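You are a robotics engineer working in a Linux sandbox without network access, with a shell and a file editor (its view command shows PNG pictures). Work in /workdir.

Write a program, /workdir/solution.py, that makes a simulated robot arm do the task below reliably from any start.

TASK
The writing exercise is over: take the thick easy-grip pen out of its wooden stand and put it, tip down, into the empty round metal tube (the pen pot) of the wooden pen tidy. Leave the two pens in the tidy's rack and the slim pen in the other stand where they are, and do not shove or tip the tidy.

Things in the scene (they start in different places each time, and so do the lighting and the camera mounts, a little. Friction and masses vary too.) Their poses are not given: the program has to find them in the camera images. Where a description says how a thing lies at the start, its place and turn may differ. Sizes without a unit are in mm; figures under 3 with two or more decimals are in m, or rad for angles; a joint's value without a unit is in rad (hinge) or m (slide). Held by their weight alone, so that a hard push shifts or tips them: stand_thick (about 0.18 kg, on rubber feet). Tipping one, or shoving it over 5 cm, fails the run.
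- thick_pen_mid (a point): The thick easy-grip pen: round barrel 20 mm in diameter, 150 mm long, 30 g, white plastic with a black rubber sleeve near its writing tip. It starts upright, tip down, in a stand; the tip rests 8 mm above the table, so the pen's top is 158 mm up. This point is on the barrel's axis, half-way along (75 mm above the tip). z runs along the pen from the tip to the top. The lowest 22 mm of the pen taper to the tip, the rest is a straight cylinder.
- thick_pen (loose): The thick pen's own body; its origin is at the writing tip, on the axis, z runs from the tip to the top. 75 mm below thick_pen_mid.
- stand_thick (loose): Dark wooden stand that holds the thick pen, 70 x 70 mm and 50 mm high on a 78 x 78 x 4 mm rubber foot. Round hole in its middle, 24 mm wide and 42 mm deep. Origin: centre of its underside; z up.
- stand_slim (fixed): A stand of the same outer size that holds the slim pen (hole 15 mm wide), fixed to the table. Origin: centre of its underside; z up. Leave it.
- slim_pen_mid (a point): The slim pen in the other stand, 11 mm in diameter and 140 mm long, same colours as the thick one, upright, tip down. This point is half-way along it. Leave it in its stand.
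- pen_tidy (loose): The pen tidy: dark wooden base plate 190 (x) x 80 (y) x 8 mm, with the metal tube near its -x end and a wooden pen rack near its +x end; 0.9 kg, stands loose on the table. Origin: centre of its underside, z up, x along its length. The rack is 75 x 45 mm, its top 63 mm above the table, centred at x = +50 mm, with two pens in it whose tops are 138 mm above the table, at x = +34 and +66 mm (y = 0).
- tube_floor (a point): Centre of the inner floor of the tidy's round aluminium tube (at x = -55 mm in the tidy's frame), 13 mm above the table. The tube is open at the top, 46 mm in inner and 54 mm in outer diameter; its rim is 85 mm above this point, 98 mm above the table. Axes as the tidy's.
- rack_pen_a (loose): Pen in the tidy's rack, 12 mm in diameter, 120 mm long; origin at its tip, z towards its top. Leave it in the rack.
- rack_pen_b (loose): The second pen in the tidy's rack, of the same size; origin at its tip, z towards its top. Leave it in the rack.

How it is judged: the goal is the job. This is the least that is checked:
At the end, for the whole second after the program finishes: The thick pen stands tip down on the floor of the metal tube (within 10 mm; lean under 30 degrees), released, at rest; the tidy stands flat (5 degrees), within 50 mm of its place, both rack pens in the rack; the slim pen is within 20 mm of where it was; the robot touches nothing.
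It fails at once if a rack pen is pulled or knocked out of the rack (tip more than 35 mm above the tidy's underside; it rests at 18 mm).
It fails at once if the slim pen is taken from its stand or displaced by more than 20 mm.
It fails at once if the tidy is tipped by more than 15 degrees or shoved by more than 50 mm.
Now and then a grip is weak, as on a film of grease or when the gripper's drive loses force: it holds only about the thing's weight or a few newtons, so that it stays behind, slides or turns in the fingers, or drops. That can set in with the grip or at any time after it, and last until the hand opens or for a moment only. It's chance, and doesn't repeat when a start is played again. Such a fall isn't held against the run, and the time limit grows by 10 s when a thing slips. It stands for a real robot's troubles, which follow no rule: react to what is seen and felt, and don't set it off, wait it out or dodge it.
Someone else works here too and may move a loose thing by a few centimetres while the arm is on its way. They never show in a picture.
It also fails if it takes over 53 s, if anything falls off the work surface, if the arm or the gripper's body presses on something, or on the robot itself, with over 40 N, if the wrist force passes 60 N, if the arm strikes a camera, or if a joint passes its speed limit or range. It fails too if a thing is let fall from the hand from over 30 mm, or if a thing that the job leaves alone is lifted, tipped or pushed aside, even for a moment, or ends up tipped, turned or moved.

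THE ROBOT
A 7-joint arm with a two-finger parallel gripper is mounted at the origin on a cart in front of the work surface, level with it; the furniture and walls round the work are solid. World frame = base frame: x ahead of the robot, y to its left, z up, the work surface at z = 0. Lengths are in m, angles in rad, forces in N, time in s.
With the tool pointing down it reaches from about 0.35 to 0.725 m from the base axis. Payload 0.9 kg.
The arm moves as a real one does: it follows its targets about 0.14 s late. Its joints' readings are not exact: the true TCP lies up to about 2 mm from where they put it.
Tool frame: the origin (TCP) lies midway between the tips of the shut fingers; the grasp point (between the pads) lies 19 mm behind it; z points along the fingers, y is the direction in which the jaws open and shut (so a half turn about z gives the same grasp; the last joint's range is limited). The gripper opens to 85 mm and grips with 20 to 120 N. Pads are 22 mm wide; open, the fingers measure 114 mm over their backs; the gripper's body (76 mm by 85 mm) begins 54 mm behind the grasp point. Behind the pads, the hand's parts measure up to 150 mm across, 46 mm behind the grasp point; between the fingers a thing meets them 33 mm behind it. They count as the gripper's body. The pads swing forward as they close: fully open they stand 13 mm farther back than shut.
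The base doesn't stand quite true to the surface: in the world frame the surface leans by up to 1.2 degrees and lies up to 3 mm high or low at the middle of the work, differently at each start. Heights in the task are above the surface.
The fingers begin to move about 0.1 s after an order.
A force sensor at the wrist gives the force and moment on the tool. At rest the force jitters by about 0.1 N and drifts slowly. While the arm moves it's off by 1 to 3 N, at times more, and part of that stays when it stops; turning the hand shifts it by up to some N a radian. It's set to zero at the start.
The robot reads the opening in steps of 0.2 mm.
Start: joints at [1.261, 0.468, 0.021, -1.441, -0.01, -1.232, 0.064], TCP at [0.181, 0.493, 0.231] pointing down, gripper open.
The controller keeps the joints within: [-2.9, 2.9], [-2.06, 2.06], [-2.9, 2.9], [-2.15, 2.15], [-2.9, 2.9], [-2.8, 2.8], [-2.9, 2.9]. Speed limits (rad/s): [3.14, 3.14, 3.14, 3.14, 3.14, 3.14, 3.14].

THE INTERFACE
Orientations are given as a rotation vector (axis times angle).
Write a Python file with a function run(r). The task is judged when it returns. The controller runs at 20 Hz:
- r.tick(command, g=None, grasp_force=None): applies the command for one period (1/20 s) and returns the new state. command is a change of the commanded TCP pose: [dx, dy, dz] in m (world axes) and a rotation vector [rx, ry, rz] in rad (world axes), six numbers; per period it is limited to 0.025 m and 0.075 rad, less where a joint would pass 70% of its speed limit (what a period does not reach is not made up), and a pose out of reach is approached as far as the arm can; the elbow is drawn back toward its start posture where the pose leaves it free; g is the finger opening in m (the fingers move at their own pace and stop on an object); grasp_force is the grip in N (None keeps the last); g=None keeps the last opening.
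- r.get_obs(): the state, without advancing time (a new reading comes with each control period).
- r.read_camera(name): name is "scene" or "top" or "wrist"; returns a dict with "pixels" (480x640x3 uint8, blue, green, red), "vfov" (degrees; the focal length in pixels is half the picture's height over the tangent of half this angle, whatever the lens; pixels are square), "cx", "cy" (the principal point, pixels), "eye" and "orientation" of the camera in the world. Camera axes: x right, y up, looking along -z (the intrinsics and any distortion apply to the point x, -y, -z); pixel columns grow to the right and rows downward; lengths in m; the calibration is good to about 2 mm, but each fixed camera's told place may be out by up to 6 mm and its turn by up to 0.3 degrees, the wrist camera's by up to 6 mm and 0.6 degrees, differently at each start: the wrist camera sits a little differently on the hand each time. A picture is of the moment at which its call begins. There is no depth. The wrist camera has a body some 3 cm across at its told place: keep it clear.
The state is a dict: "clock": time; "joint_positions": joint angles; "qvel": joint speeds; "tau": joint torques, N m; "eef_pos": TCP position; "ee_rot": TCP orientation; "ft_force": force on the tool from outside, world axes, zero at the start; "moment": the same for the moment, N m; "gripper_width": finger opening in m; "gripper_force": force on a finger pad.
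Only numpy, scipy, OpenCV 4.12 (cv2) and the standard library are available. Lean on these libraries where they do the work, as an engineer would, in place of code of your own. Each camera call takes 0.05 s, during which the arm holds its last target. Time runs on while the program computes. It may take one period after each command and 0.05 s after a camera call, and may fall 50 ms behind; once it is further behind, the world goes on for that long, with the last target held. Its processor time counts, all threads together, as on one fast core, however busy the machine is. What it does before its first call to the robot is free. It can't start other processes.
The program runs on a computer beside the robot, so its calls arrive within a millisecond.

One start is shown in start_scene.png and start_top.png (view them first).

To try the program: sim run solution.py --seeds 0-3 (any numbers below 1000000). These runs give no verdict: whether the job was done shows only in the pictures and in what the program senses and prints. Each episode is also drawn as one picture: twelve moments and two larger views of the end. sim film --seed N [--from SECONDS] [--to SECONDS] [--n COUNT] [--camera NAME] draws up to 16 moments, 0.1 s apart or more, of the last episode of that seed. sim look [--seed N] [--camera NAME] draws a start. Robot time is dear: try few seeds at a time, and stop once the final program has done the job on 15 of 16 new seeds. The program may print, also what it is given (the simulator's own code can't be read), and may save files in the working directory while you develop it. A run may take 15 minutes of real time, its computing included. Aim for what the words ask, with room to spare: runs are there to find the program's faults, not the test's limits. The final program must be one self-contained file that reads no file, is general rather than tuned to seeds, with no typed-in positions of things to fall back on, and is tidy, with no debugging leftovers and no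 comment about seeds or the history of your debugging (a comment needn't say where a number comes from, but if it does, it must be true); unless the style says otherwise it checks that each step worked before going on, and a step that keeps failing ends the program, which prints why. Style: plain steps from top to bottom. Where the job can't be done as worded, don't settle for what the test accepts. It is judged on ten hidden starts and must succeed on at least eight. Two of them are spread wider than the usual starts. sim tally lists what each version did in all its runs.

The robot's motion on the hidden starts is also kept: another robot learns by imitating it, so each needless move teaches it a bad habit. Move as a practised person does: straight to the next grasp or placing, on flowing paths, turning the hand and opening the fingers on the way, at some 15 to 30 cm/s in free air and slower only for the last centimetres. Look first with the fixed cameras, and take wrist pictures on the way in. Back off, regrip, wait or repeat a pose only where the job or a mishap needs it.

View /workdir/start_scene.png

View /workdir/start_top.png

```bash
cd /workdir; ls -la; sim --help; sim run --help; sim look --help; sim film --help; nproc; python3 -c "import cv2,scipy,sys;print(cv2.__version__,scipy.__version__,sys.version)"
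```

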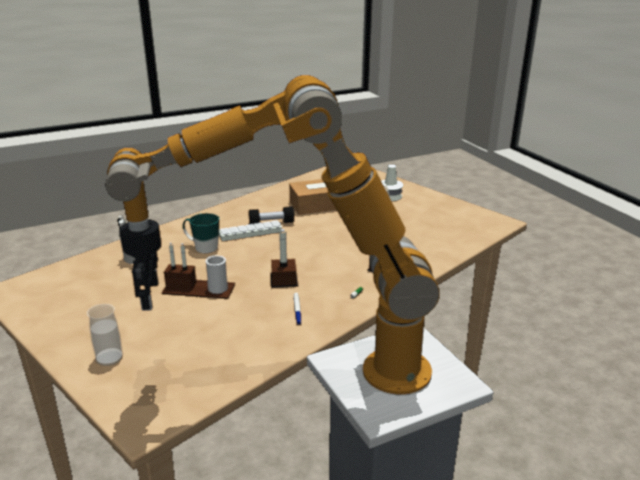

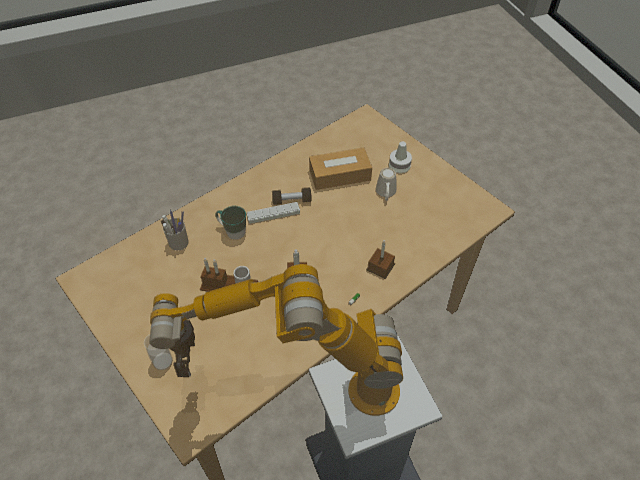

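```text
total 928
drwxr-xr-x  3 agent agent   4096 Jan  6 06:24 .
drwxr-xr-x 23 root  root    4096 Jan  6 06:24 ..
drwxr-xr-x  2 agent agent   4096 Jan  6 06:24 pics
-rw-r--r--  1 agent agent 433499 Jan  1  1970 start_scene.png
-rw-r--r--  1 agent agent 501979 Jan  1  1970 start_top.png
usage: sim [-h] {run,look,film,tally} ...

positional arguments:
  {run,look,film,tally}

options:
  -h, --help            show this help message and exit
usage: sim run [-h] [--seeds SEEDS] [--film] program

positional arguments:
  program

options:
  -h, --help     show this help message and exit
  --seeds SEEDS
  --film
usage: sim look [-h] [--seed SEED] [--camera CAMERA]

options:
  -h, --help       show this help message and exit
  --seed SEED
  --camera CAMERA
usage: sim film [-h] [--seed SEED] [--from START] [--to STOP] [--n N]
                [--camera CAMERA]

options:
  -h, --help       show this help message and exit
  --seed SEED
  --from START
  --to STOP
  --n N
  --camera CAMERA
4
4.12.0 1.16.1 3.13.15 (main, Aug  5 2026, 12:25:43) [GCC 15.3.0]
```

```bash
cd /workdir; for s in 0 1 2; do for c in scene top wrist; do sim look --seed $s --camera $c; done; done; ls pics; sim tally
```

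```text
picture: /workdir/pics/look_1.png
picture: /workdir/pics/look_2.png
picture: /workdir/pics/look_3.png
picture: /workdir/pics/look_4.png
picture: /workdir/pics/look_5.png
picture: /workdir/pics/look_6.png
picture: /workdir/pics/look_7.png
picture: /workdir/pics/look_8.png
picture: /workdir/pics/look_9.png
look_1.png
look_2.png
look_3.png
look_4.png
look_5.png
look_6.png
look_7.png
look_8.png
look_9.png
no runs yet
```

```bash
cd /workdir; python3 -c "
import cv2,numpy as np
I=[cv2.imread(f'pics/look_{i}.png') for i in range(1,10)]
print(I[0].shape)
cv2.imwrite('m.png',np.vstack([np.hstack(I[3*k:3*k+3]) for k in range(3)]))"
cat > grab.py <<'E'
import pickle,time,os
def run(r):
    d={c:r.read_camera(c) for c in ('scene','top','wrist')}
    d['obs']=r.get_obs()
    for c in ('scene','top','wrist'):
        print(c,{k:v for k,v in d[c].items() if k!='pixels'})
    print(d['obs'])
    os.makedirs('/workdir/data',exist_ok=True)
    pickle.dump(d,open('/workdir/data/g%d.pkl'%time.time_ns(),'wb'))
E
sim run grab.py --seeds 0-1; ls data
```

View /workdir/m.png

```text
(480, 640, 3)
seed 0: ran (1.45 s)
  peaks (forces smoothed over 0.04 s; joint_speed as a share of its limit): {'wrist_N': 0.09, 'joint_speed': 0.0}
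  printed:
    scene {'vfov': 41.2165376102875, 'cx': 322.3089131197772, 'cy': 243.55364631593392, 'eye': array([-0.96077148,  0.66446756,  0.96884665]), 'orientation': array([ 0.68359921, -1.06259504, -1.84746212])}
    top {'vfov': 43.90389191593922, 'cx': 323.6450304529343, 'cy': 243.79097205921744, 'eye': array([-0.63370312,  0.43681142,  1.7217976 ]), 'orientation': array([ 0.42800114, -0.63199035, -1.89060171])}
    wrist {'vfov': 62.11332325761796, 'cx': 325.69957212752513, 'cy': 241.1467039318709, 'eye': array([0.18250866, 0.5629231 , 0.37445066]), 'orientation': array([-0.26461237,  0.04705618, -0.34904298])}
    {'clock': 0.15, 'joint_positions': array([ 1.26139419,  0.46906292,  0.02055555, -1.44147092, -0.00968308,
           -1.23198765,  0.06439285]), 'qvel': array([ 2.27275930e-04,  3.89018579e-04, -2.84438177e-04,  1.35188690e-03,
            9.21572609e-04,  8.99600469e-04, -4.48391783e-05]), 'tau': array([-5.30880701e-02, -2.87055331e+01, -9.97155064e-01,  1.03492858e+01,
           -4.89789480e-01, -1.97796038e-02, -1.53217446e-02]), 'eef_pos': array([0.18079859, 0.49280053, 0.23087796]), 'ee_rot': array([ 2.57551991e+00,  1.79829039e+00, -1.17544606e-03]), 'ft_force': array([0.03927133, 0.05544432, 0.04967392]), 'moment': array([ 0.00247845, -0.00760357, -0.00205587]), 'gripper_force': 0.0, 'gripper_width': 0.085306}
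seed 1: ran (1.45 s)
  peaks (forces smoothed over 0.04 s; joint_speed as a share of its limit): {'wrist_N': 0.06, 'joint_speed': 0.0}
  printed:
    scene {'vfov': 41.2165376102875, 'cx': 322.3089131197772, 'cy': 243.55364631593392, 'eye': array([-0.92884002,  0.69465221,  0.9833465 ]), 'orientation': array([ 0.65460997, -1.06031228, -1.80651525])}
    top {'vfov': 43.90389191593922, 'cx': 323.6450304529343, 'cy': 243.79097205921744, 'eye': array([-0.60607523,  0.44713463,  1.72678179]), 'orientation': array([ 0.40556186, -0.62164443, -1.92979033])}
    wrist {'vfov': 62.11332325761796, 'cx': 325.69957212752513, 'cy': 241.1467039318709, 'eye': array([0.18245613, 0.56277036, 0.37422952]), 'orientation': array([-0.26518734,  0.04712829, -0.34901716])}
    {'clock': 0.15, 'joint_positions': array([ 1.26142268,  0.46904536,  0.02054681, -1.44207282, -0.0096849 ,
           -1.23199612,  0.06437471]), 'qvel': array([-0.00045039,  0.00025709, -0.00059088, -0.00093667, -0.00065764,
            0.00035183,  0.00049768]), 'tau': array([-3.88346616e-01, -2.82225572e+01, -1.06884236e+00,  8.26476999e+00,
           -5.05410847e-01,  1.65821742e-02, -2.94184367e-03]), 'eef_pos': array([0.18071459, 0.49256202, 0.23069304]), 'ee_rot': array([ 2.57517339e+00,  1.79813460e+00, -1.89907618e-03]), 'ft_force': array([0.03197918, 0.00838667, 0.01683895]), 'moment': array([-0.00060541, -0.00349191, -0.00612281]), 'gripper_force': 0.0, 'gripper_width': 0.085306}
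2 run
g1799216744936655947.pkl
g1799216745013775909.pkl
```

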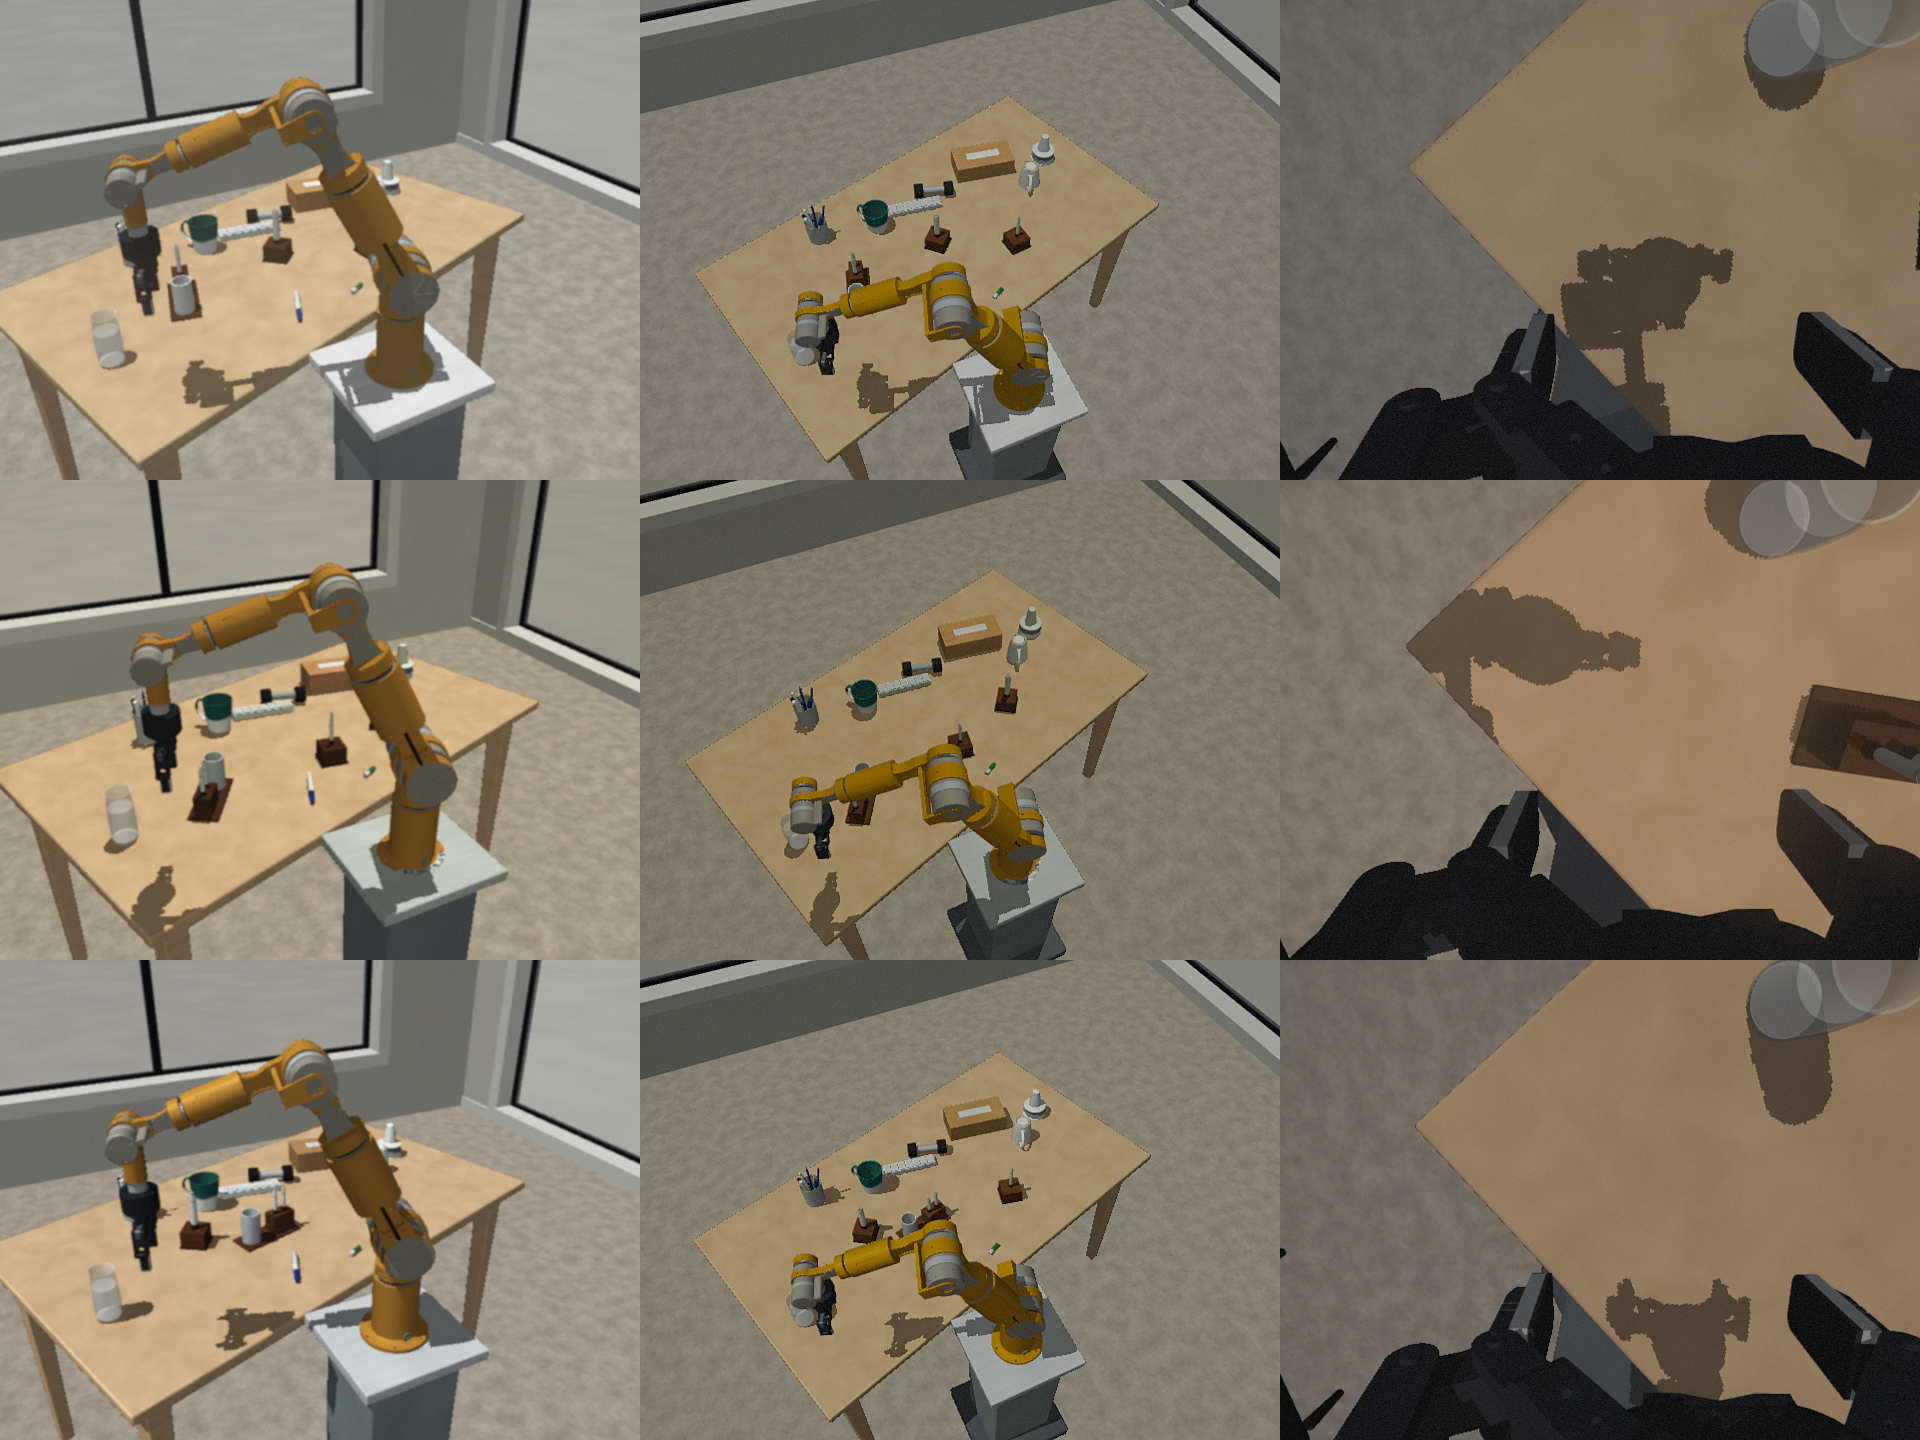

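```bash
cd /workdir; rm data/*; cat > grab.py <<'E'
import pickle,time,os
def run(r):
    d={c:r.read_camera(c) for c in ('scene','top','wrist')}
    d['obs']=r.get_obs()
    n='/workdir/data/g%d.pkl'%time.time_ns()
    pickle.dump(d,open(n,'wb')); print('FILE',n)
E
sim run grab.py --seeds 0-19 > g.log; python3 - <<'E'
import re,os,pickle,cv2,numpy as np
t=open('g.log').read()
for s,f in re.findall(r'seed (\d+):.*?FILE (\S+)',t,re.S): os.rename(f,f'data/s{s}.pkl')
for cam,(x0,x1,y0,y1) in dict(scene=(100,440,170,370),top=(130,470,170,370)).items():
    T=[]
    for s in range(20):
        d=pickle.load(open(f'data/s{s}.pkl','rb'))
        im=cv2.resize(d[cam]['pixels'][y0:y1,x0:x1],None,fx=1.45,fy=1.45,interpolation=cv2.INTER_CUBIC); cv2.putText(im,str(s),(5,25),0,.8,(0,0,255),2);T.append(im)
    cv2.imwrite(f'm_{cam}.png',np.vstack([np.hstack(T[4*k:4*k+4]) for k in range(5)]))
E
tail -5 g.log
```

View /workdir/m_scene.png

View /workdir/m_top.png

```text
seed 19: ran (1.45 s)
  peaks (forces smoothed over 0.04 s; joint_speed as a share of its limit): {'wrist_N': 0.01, 'joint_speed': 0.0}
  printed:
    FILE /workdir/data/g1799216801968795119.pkl
20 run
```

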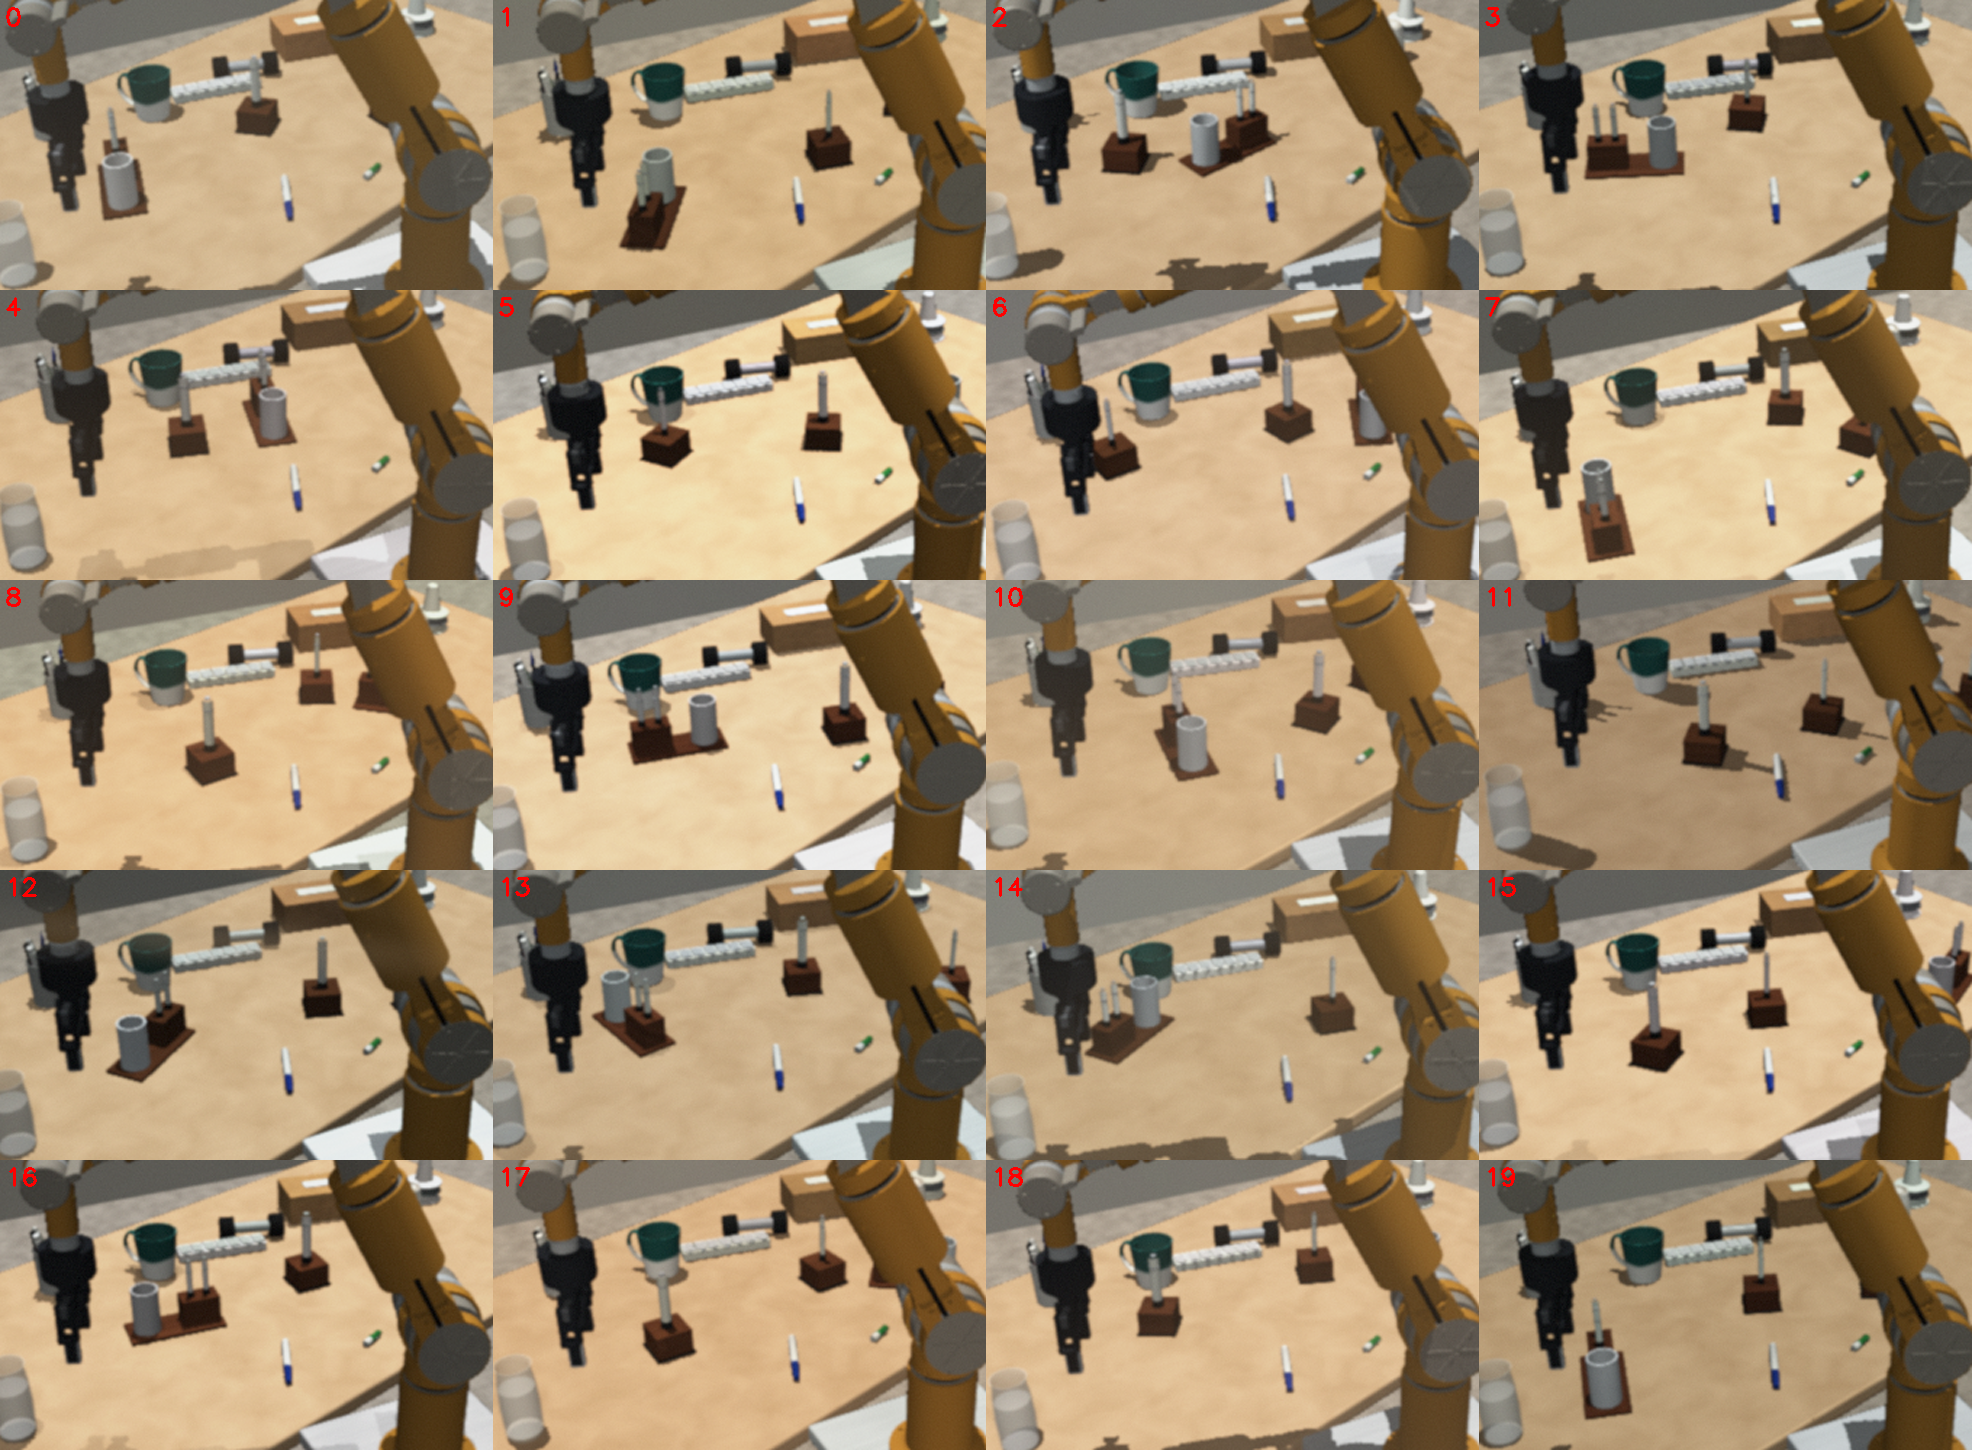

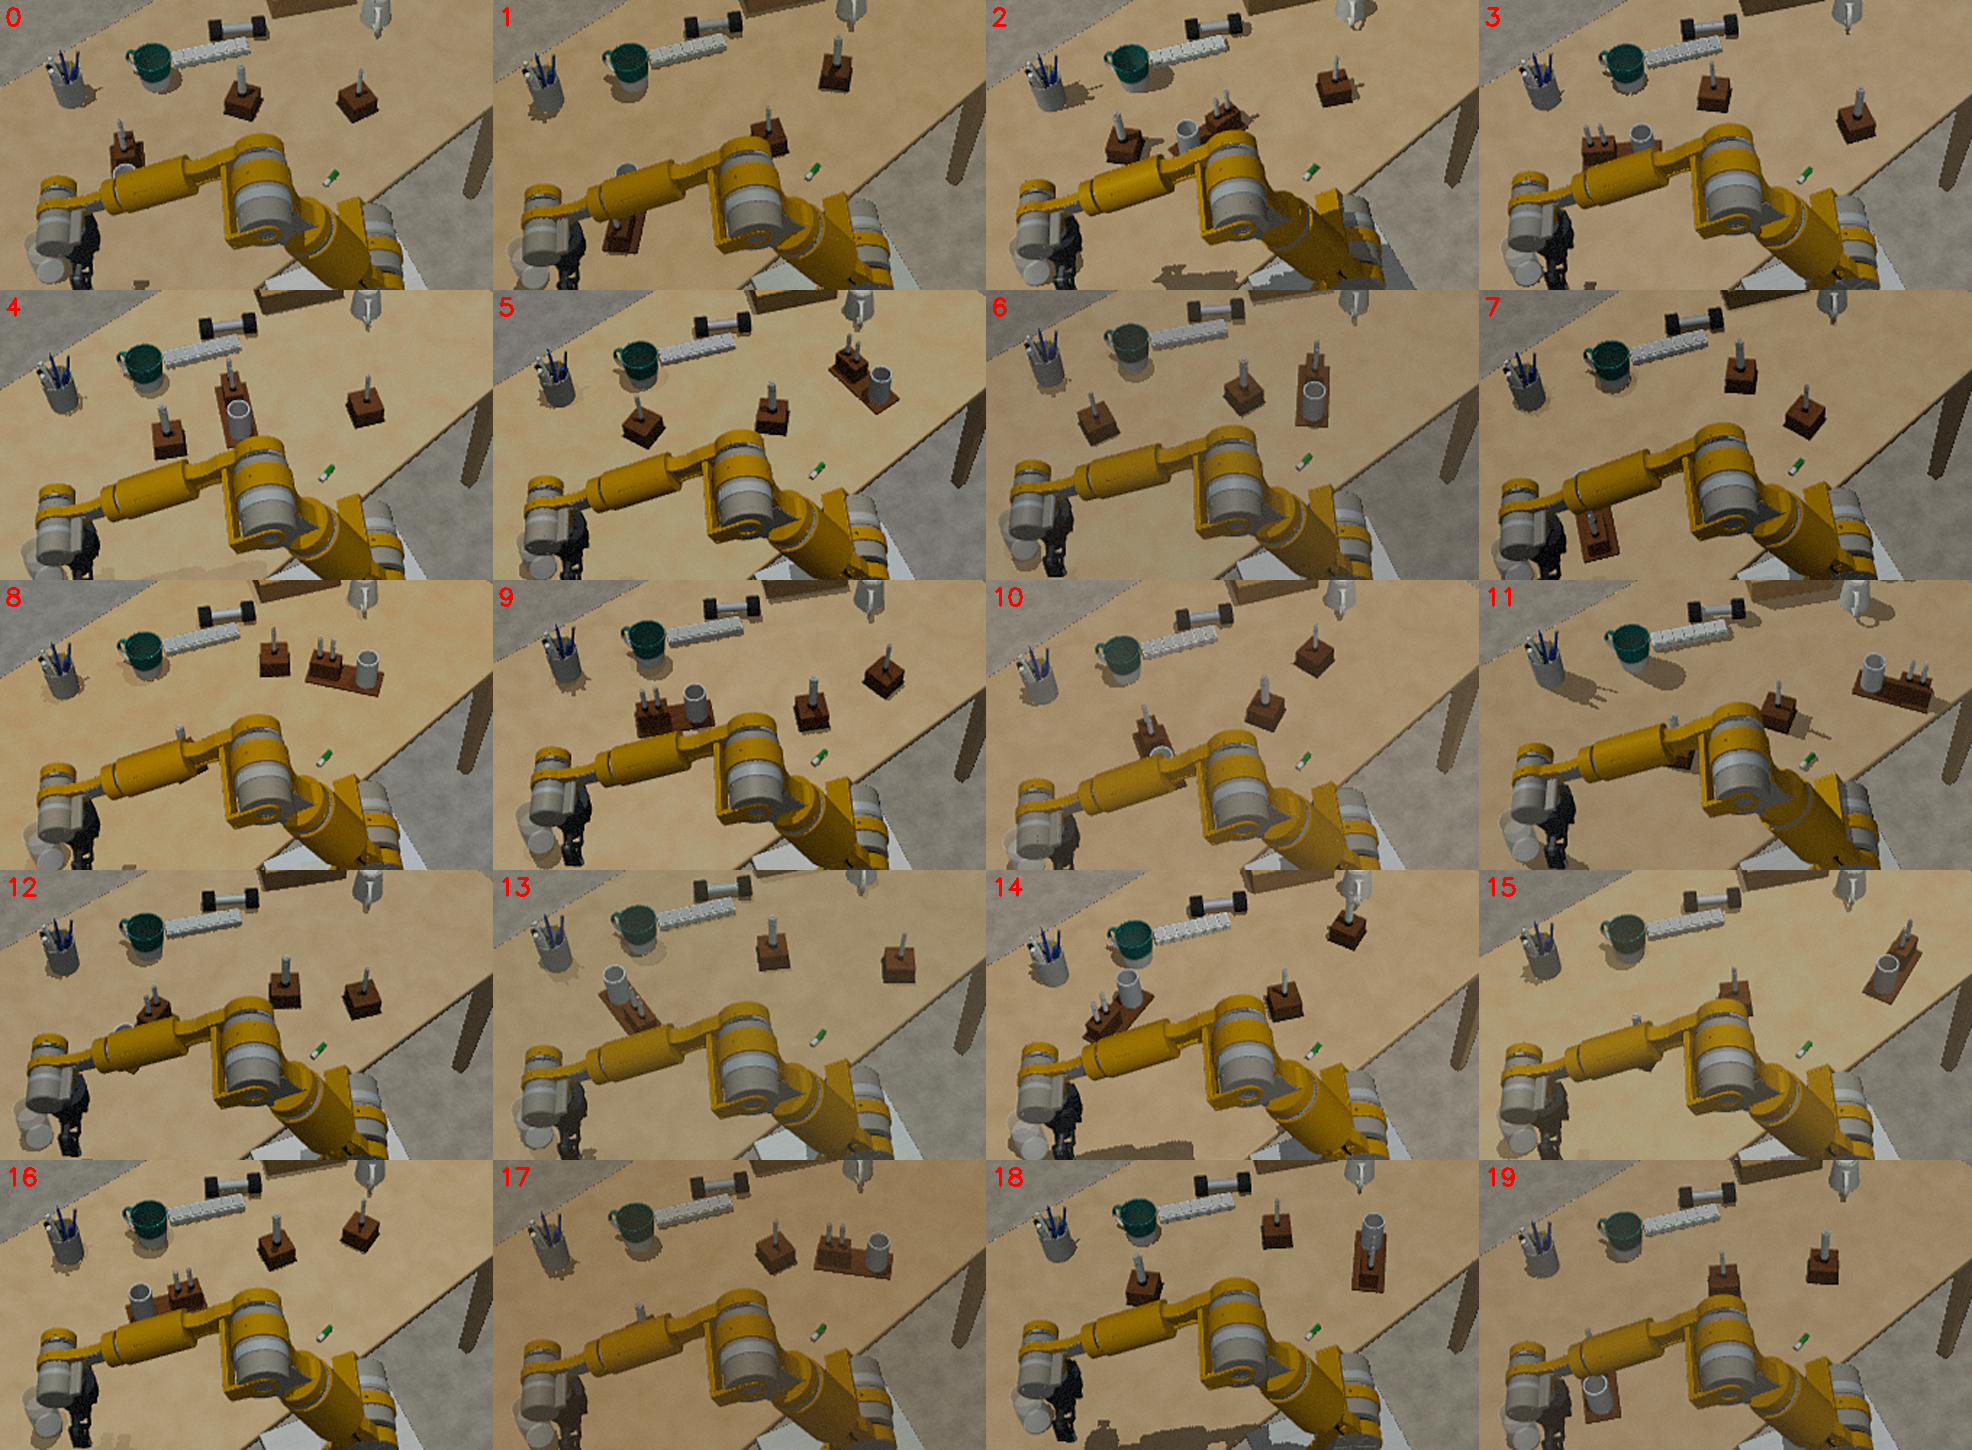

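```bash
cd /workdir; cat > u.py <<'E'
import pickle,cv2,numpy as np
from scipy.spatial.transform import Rotation as Rot
def load(s): return pickle.load(open(f'/workdir/data/s{s}.pkl','rb'))
def proj(c,P):
    R=Rot.from_rotvec(c['orientation']).as_matrix(); q=(np.asarray(P)-c['eye'])@R
    f=240/np.tan(np.radians(c['vfov'])/2)
    return np.stack([c['cx']+f*q[...,0]/-q[...,2],c['cy']-f*q[...,1]/-q[...,2]],-1)
def ortho(c,z,res=.002):
    X,Y=np.meshgrid(np.arange(1.0,.15,-res),np.arange(.75,-.7,-res),indexing='ij')
    uv=proj(c,np.stack([X,Y,X*0+z],-1)).astype('f4')
    return cv2.remap(c['pixels'],uv[...,0],uv[...,1],cv2.INTER_LINEAR)
E
python3 - <<'E'
from u import *
rows=[]
for s in (5,11,14):
    d=load(s); rows.append(np.hstack([ortho(d[c],0) for c in('scene','top')]))
cv2.imwrite('m.png',np.vstack(rows))
d=load(0);o=d['obs'];R=Rot.from_rotvec(o['ee_rot']);w=d['wrist']
print(R.inv().apply(w['eye']-o['eef_pos']),(R.inv()*Rot.from_rotvec(w['orientation'])).as_matrix(),R.as_matrix())
T=[]
for s in (5,11,14,17,10,13):
  d=load(s)
  T.append(np.hstack([cv2.resize(d[c]['pixels'][190:320,150:440],None,fx=3,fy=3,interpolation=cv2.INTER_NEAREST) for c in('scene','top')]))
cv2.imwrite('m2.png',np.vstack(T[:4]))
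E
```

View /workdir/m.png

View /workdir/m2.png

```text
[ 0.06629849 -0.022569   -0.1436258 ] [[ 5.68905008e-04  9.64683981e-01  2.63409364e-01]
 [ 9.99999838e-01 -5.49183058e-04 -1.48502001e-04]
 [ 1.40245809e-06  2.63409406e-01 -9.64684137e-01]] [[ 3.44522225e-01  9.38778080e-01 -3.90217625e-04]
 [ 9.38777788e-01 -3.44522429e-01 -7.48421079e-04]
 [-8.37040028e-04 -1.08479944e-04 -9.99999644e-01]]
```

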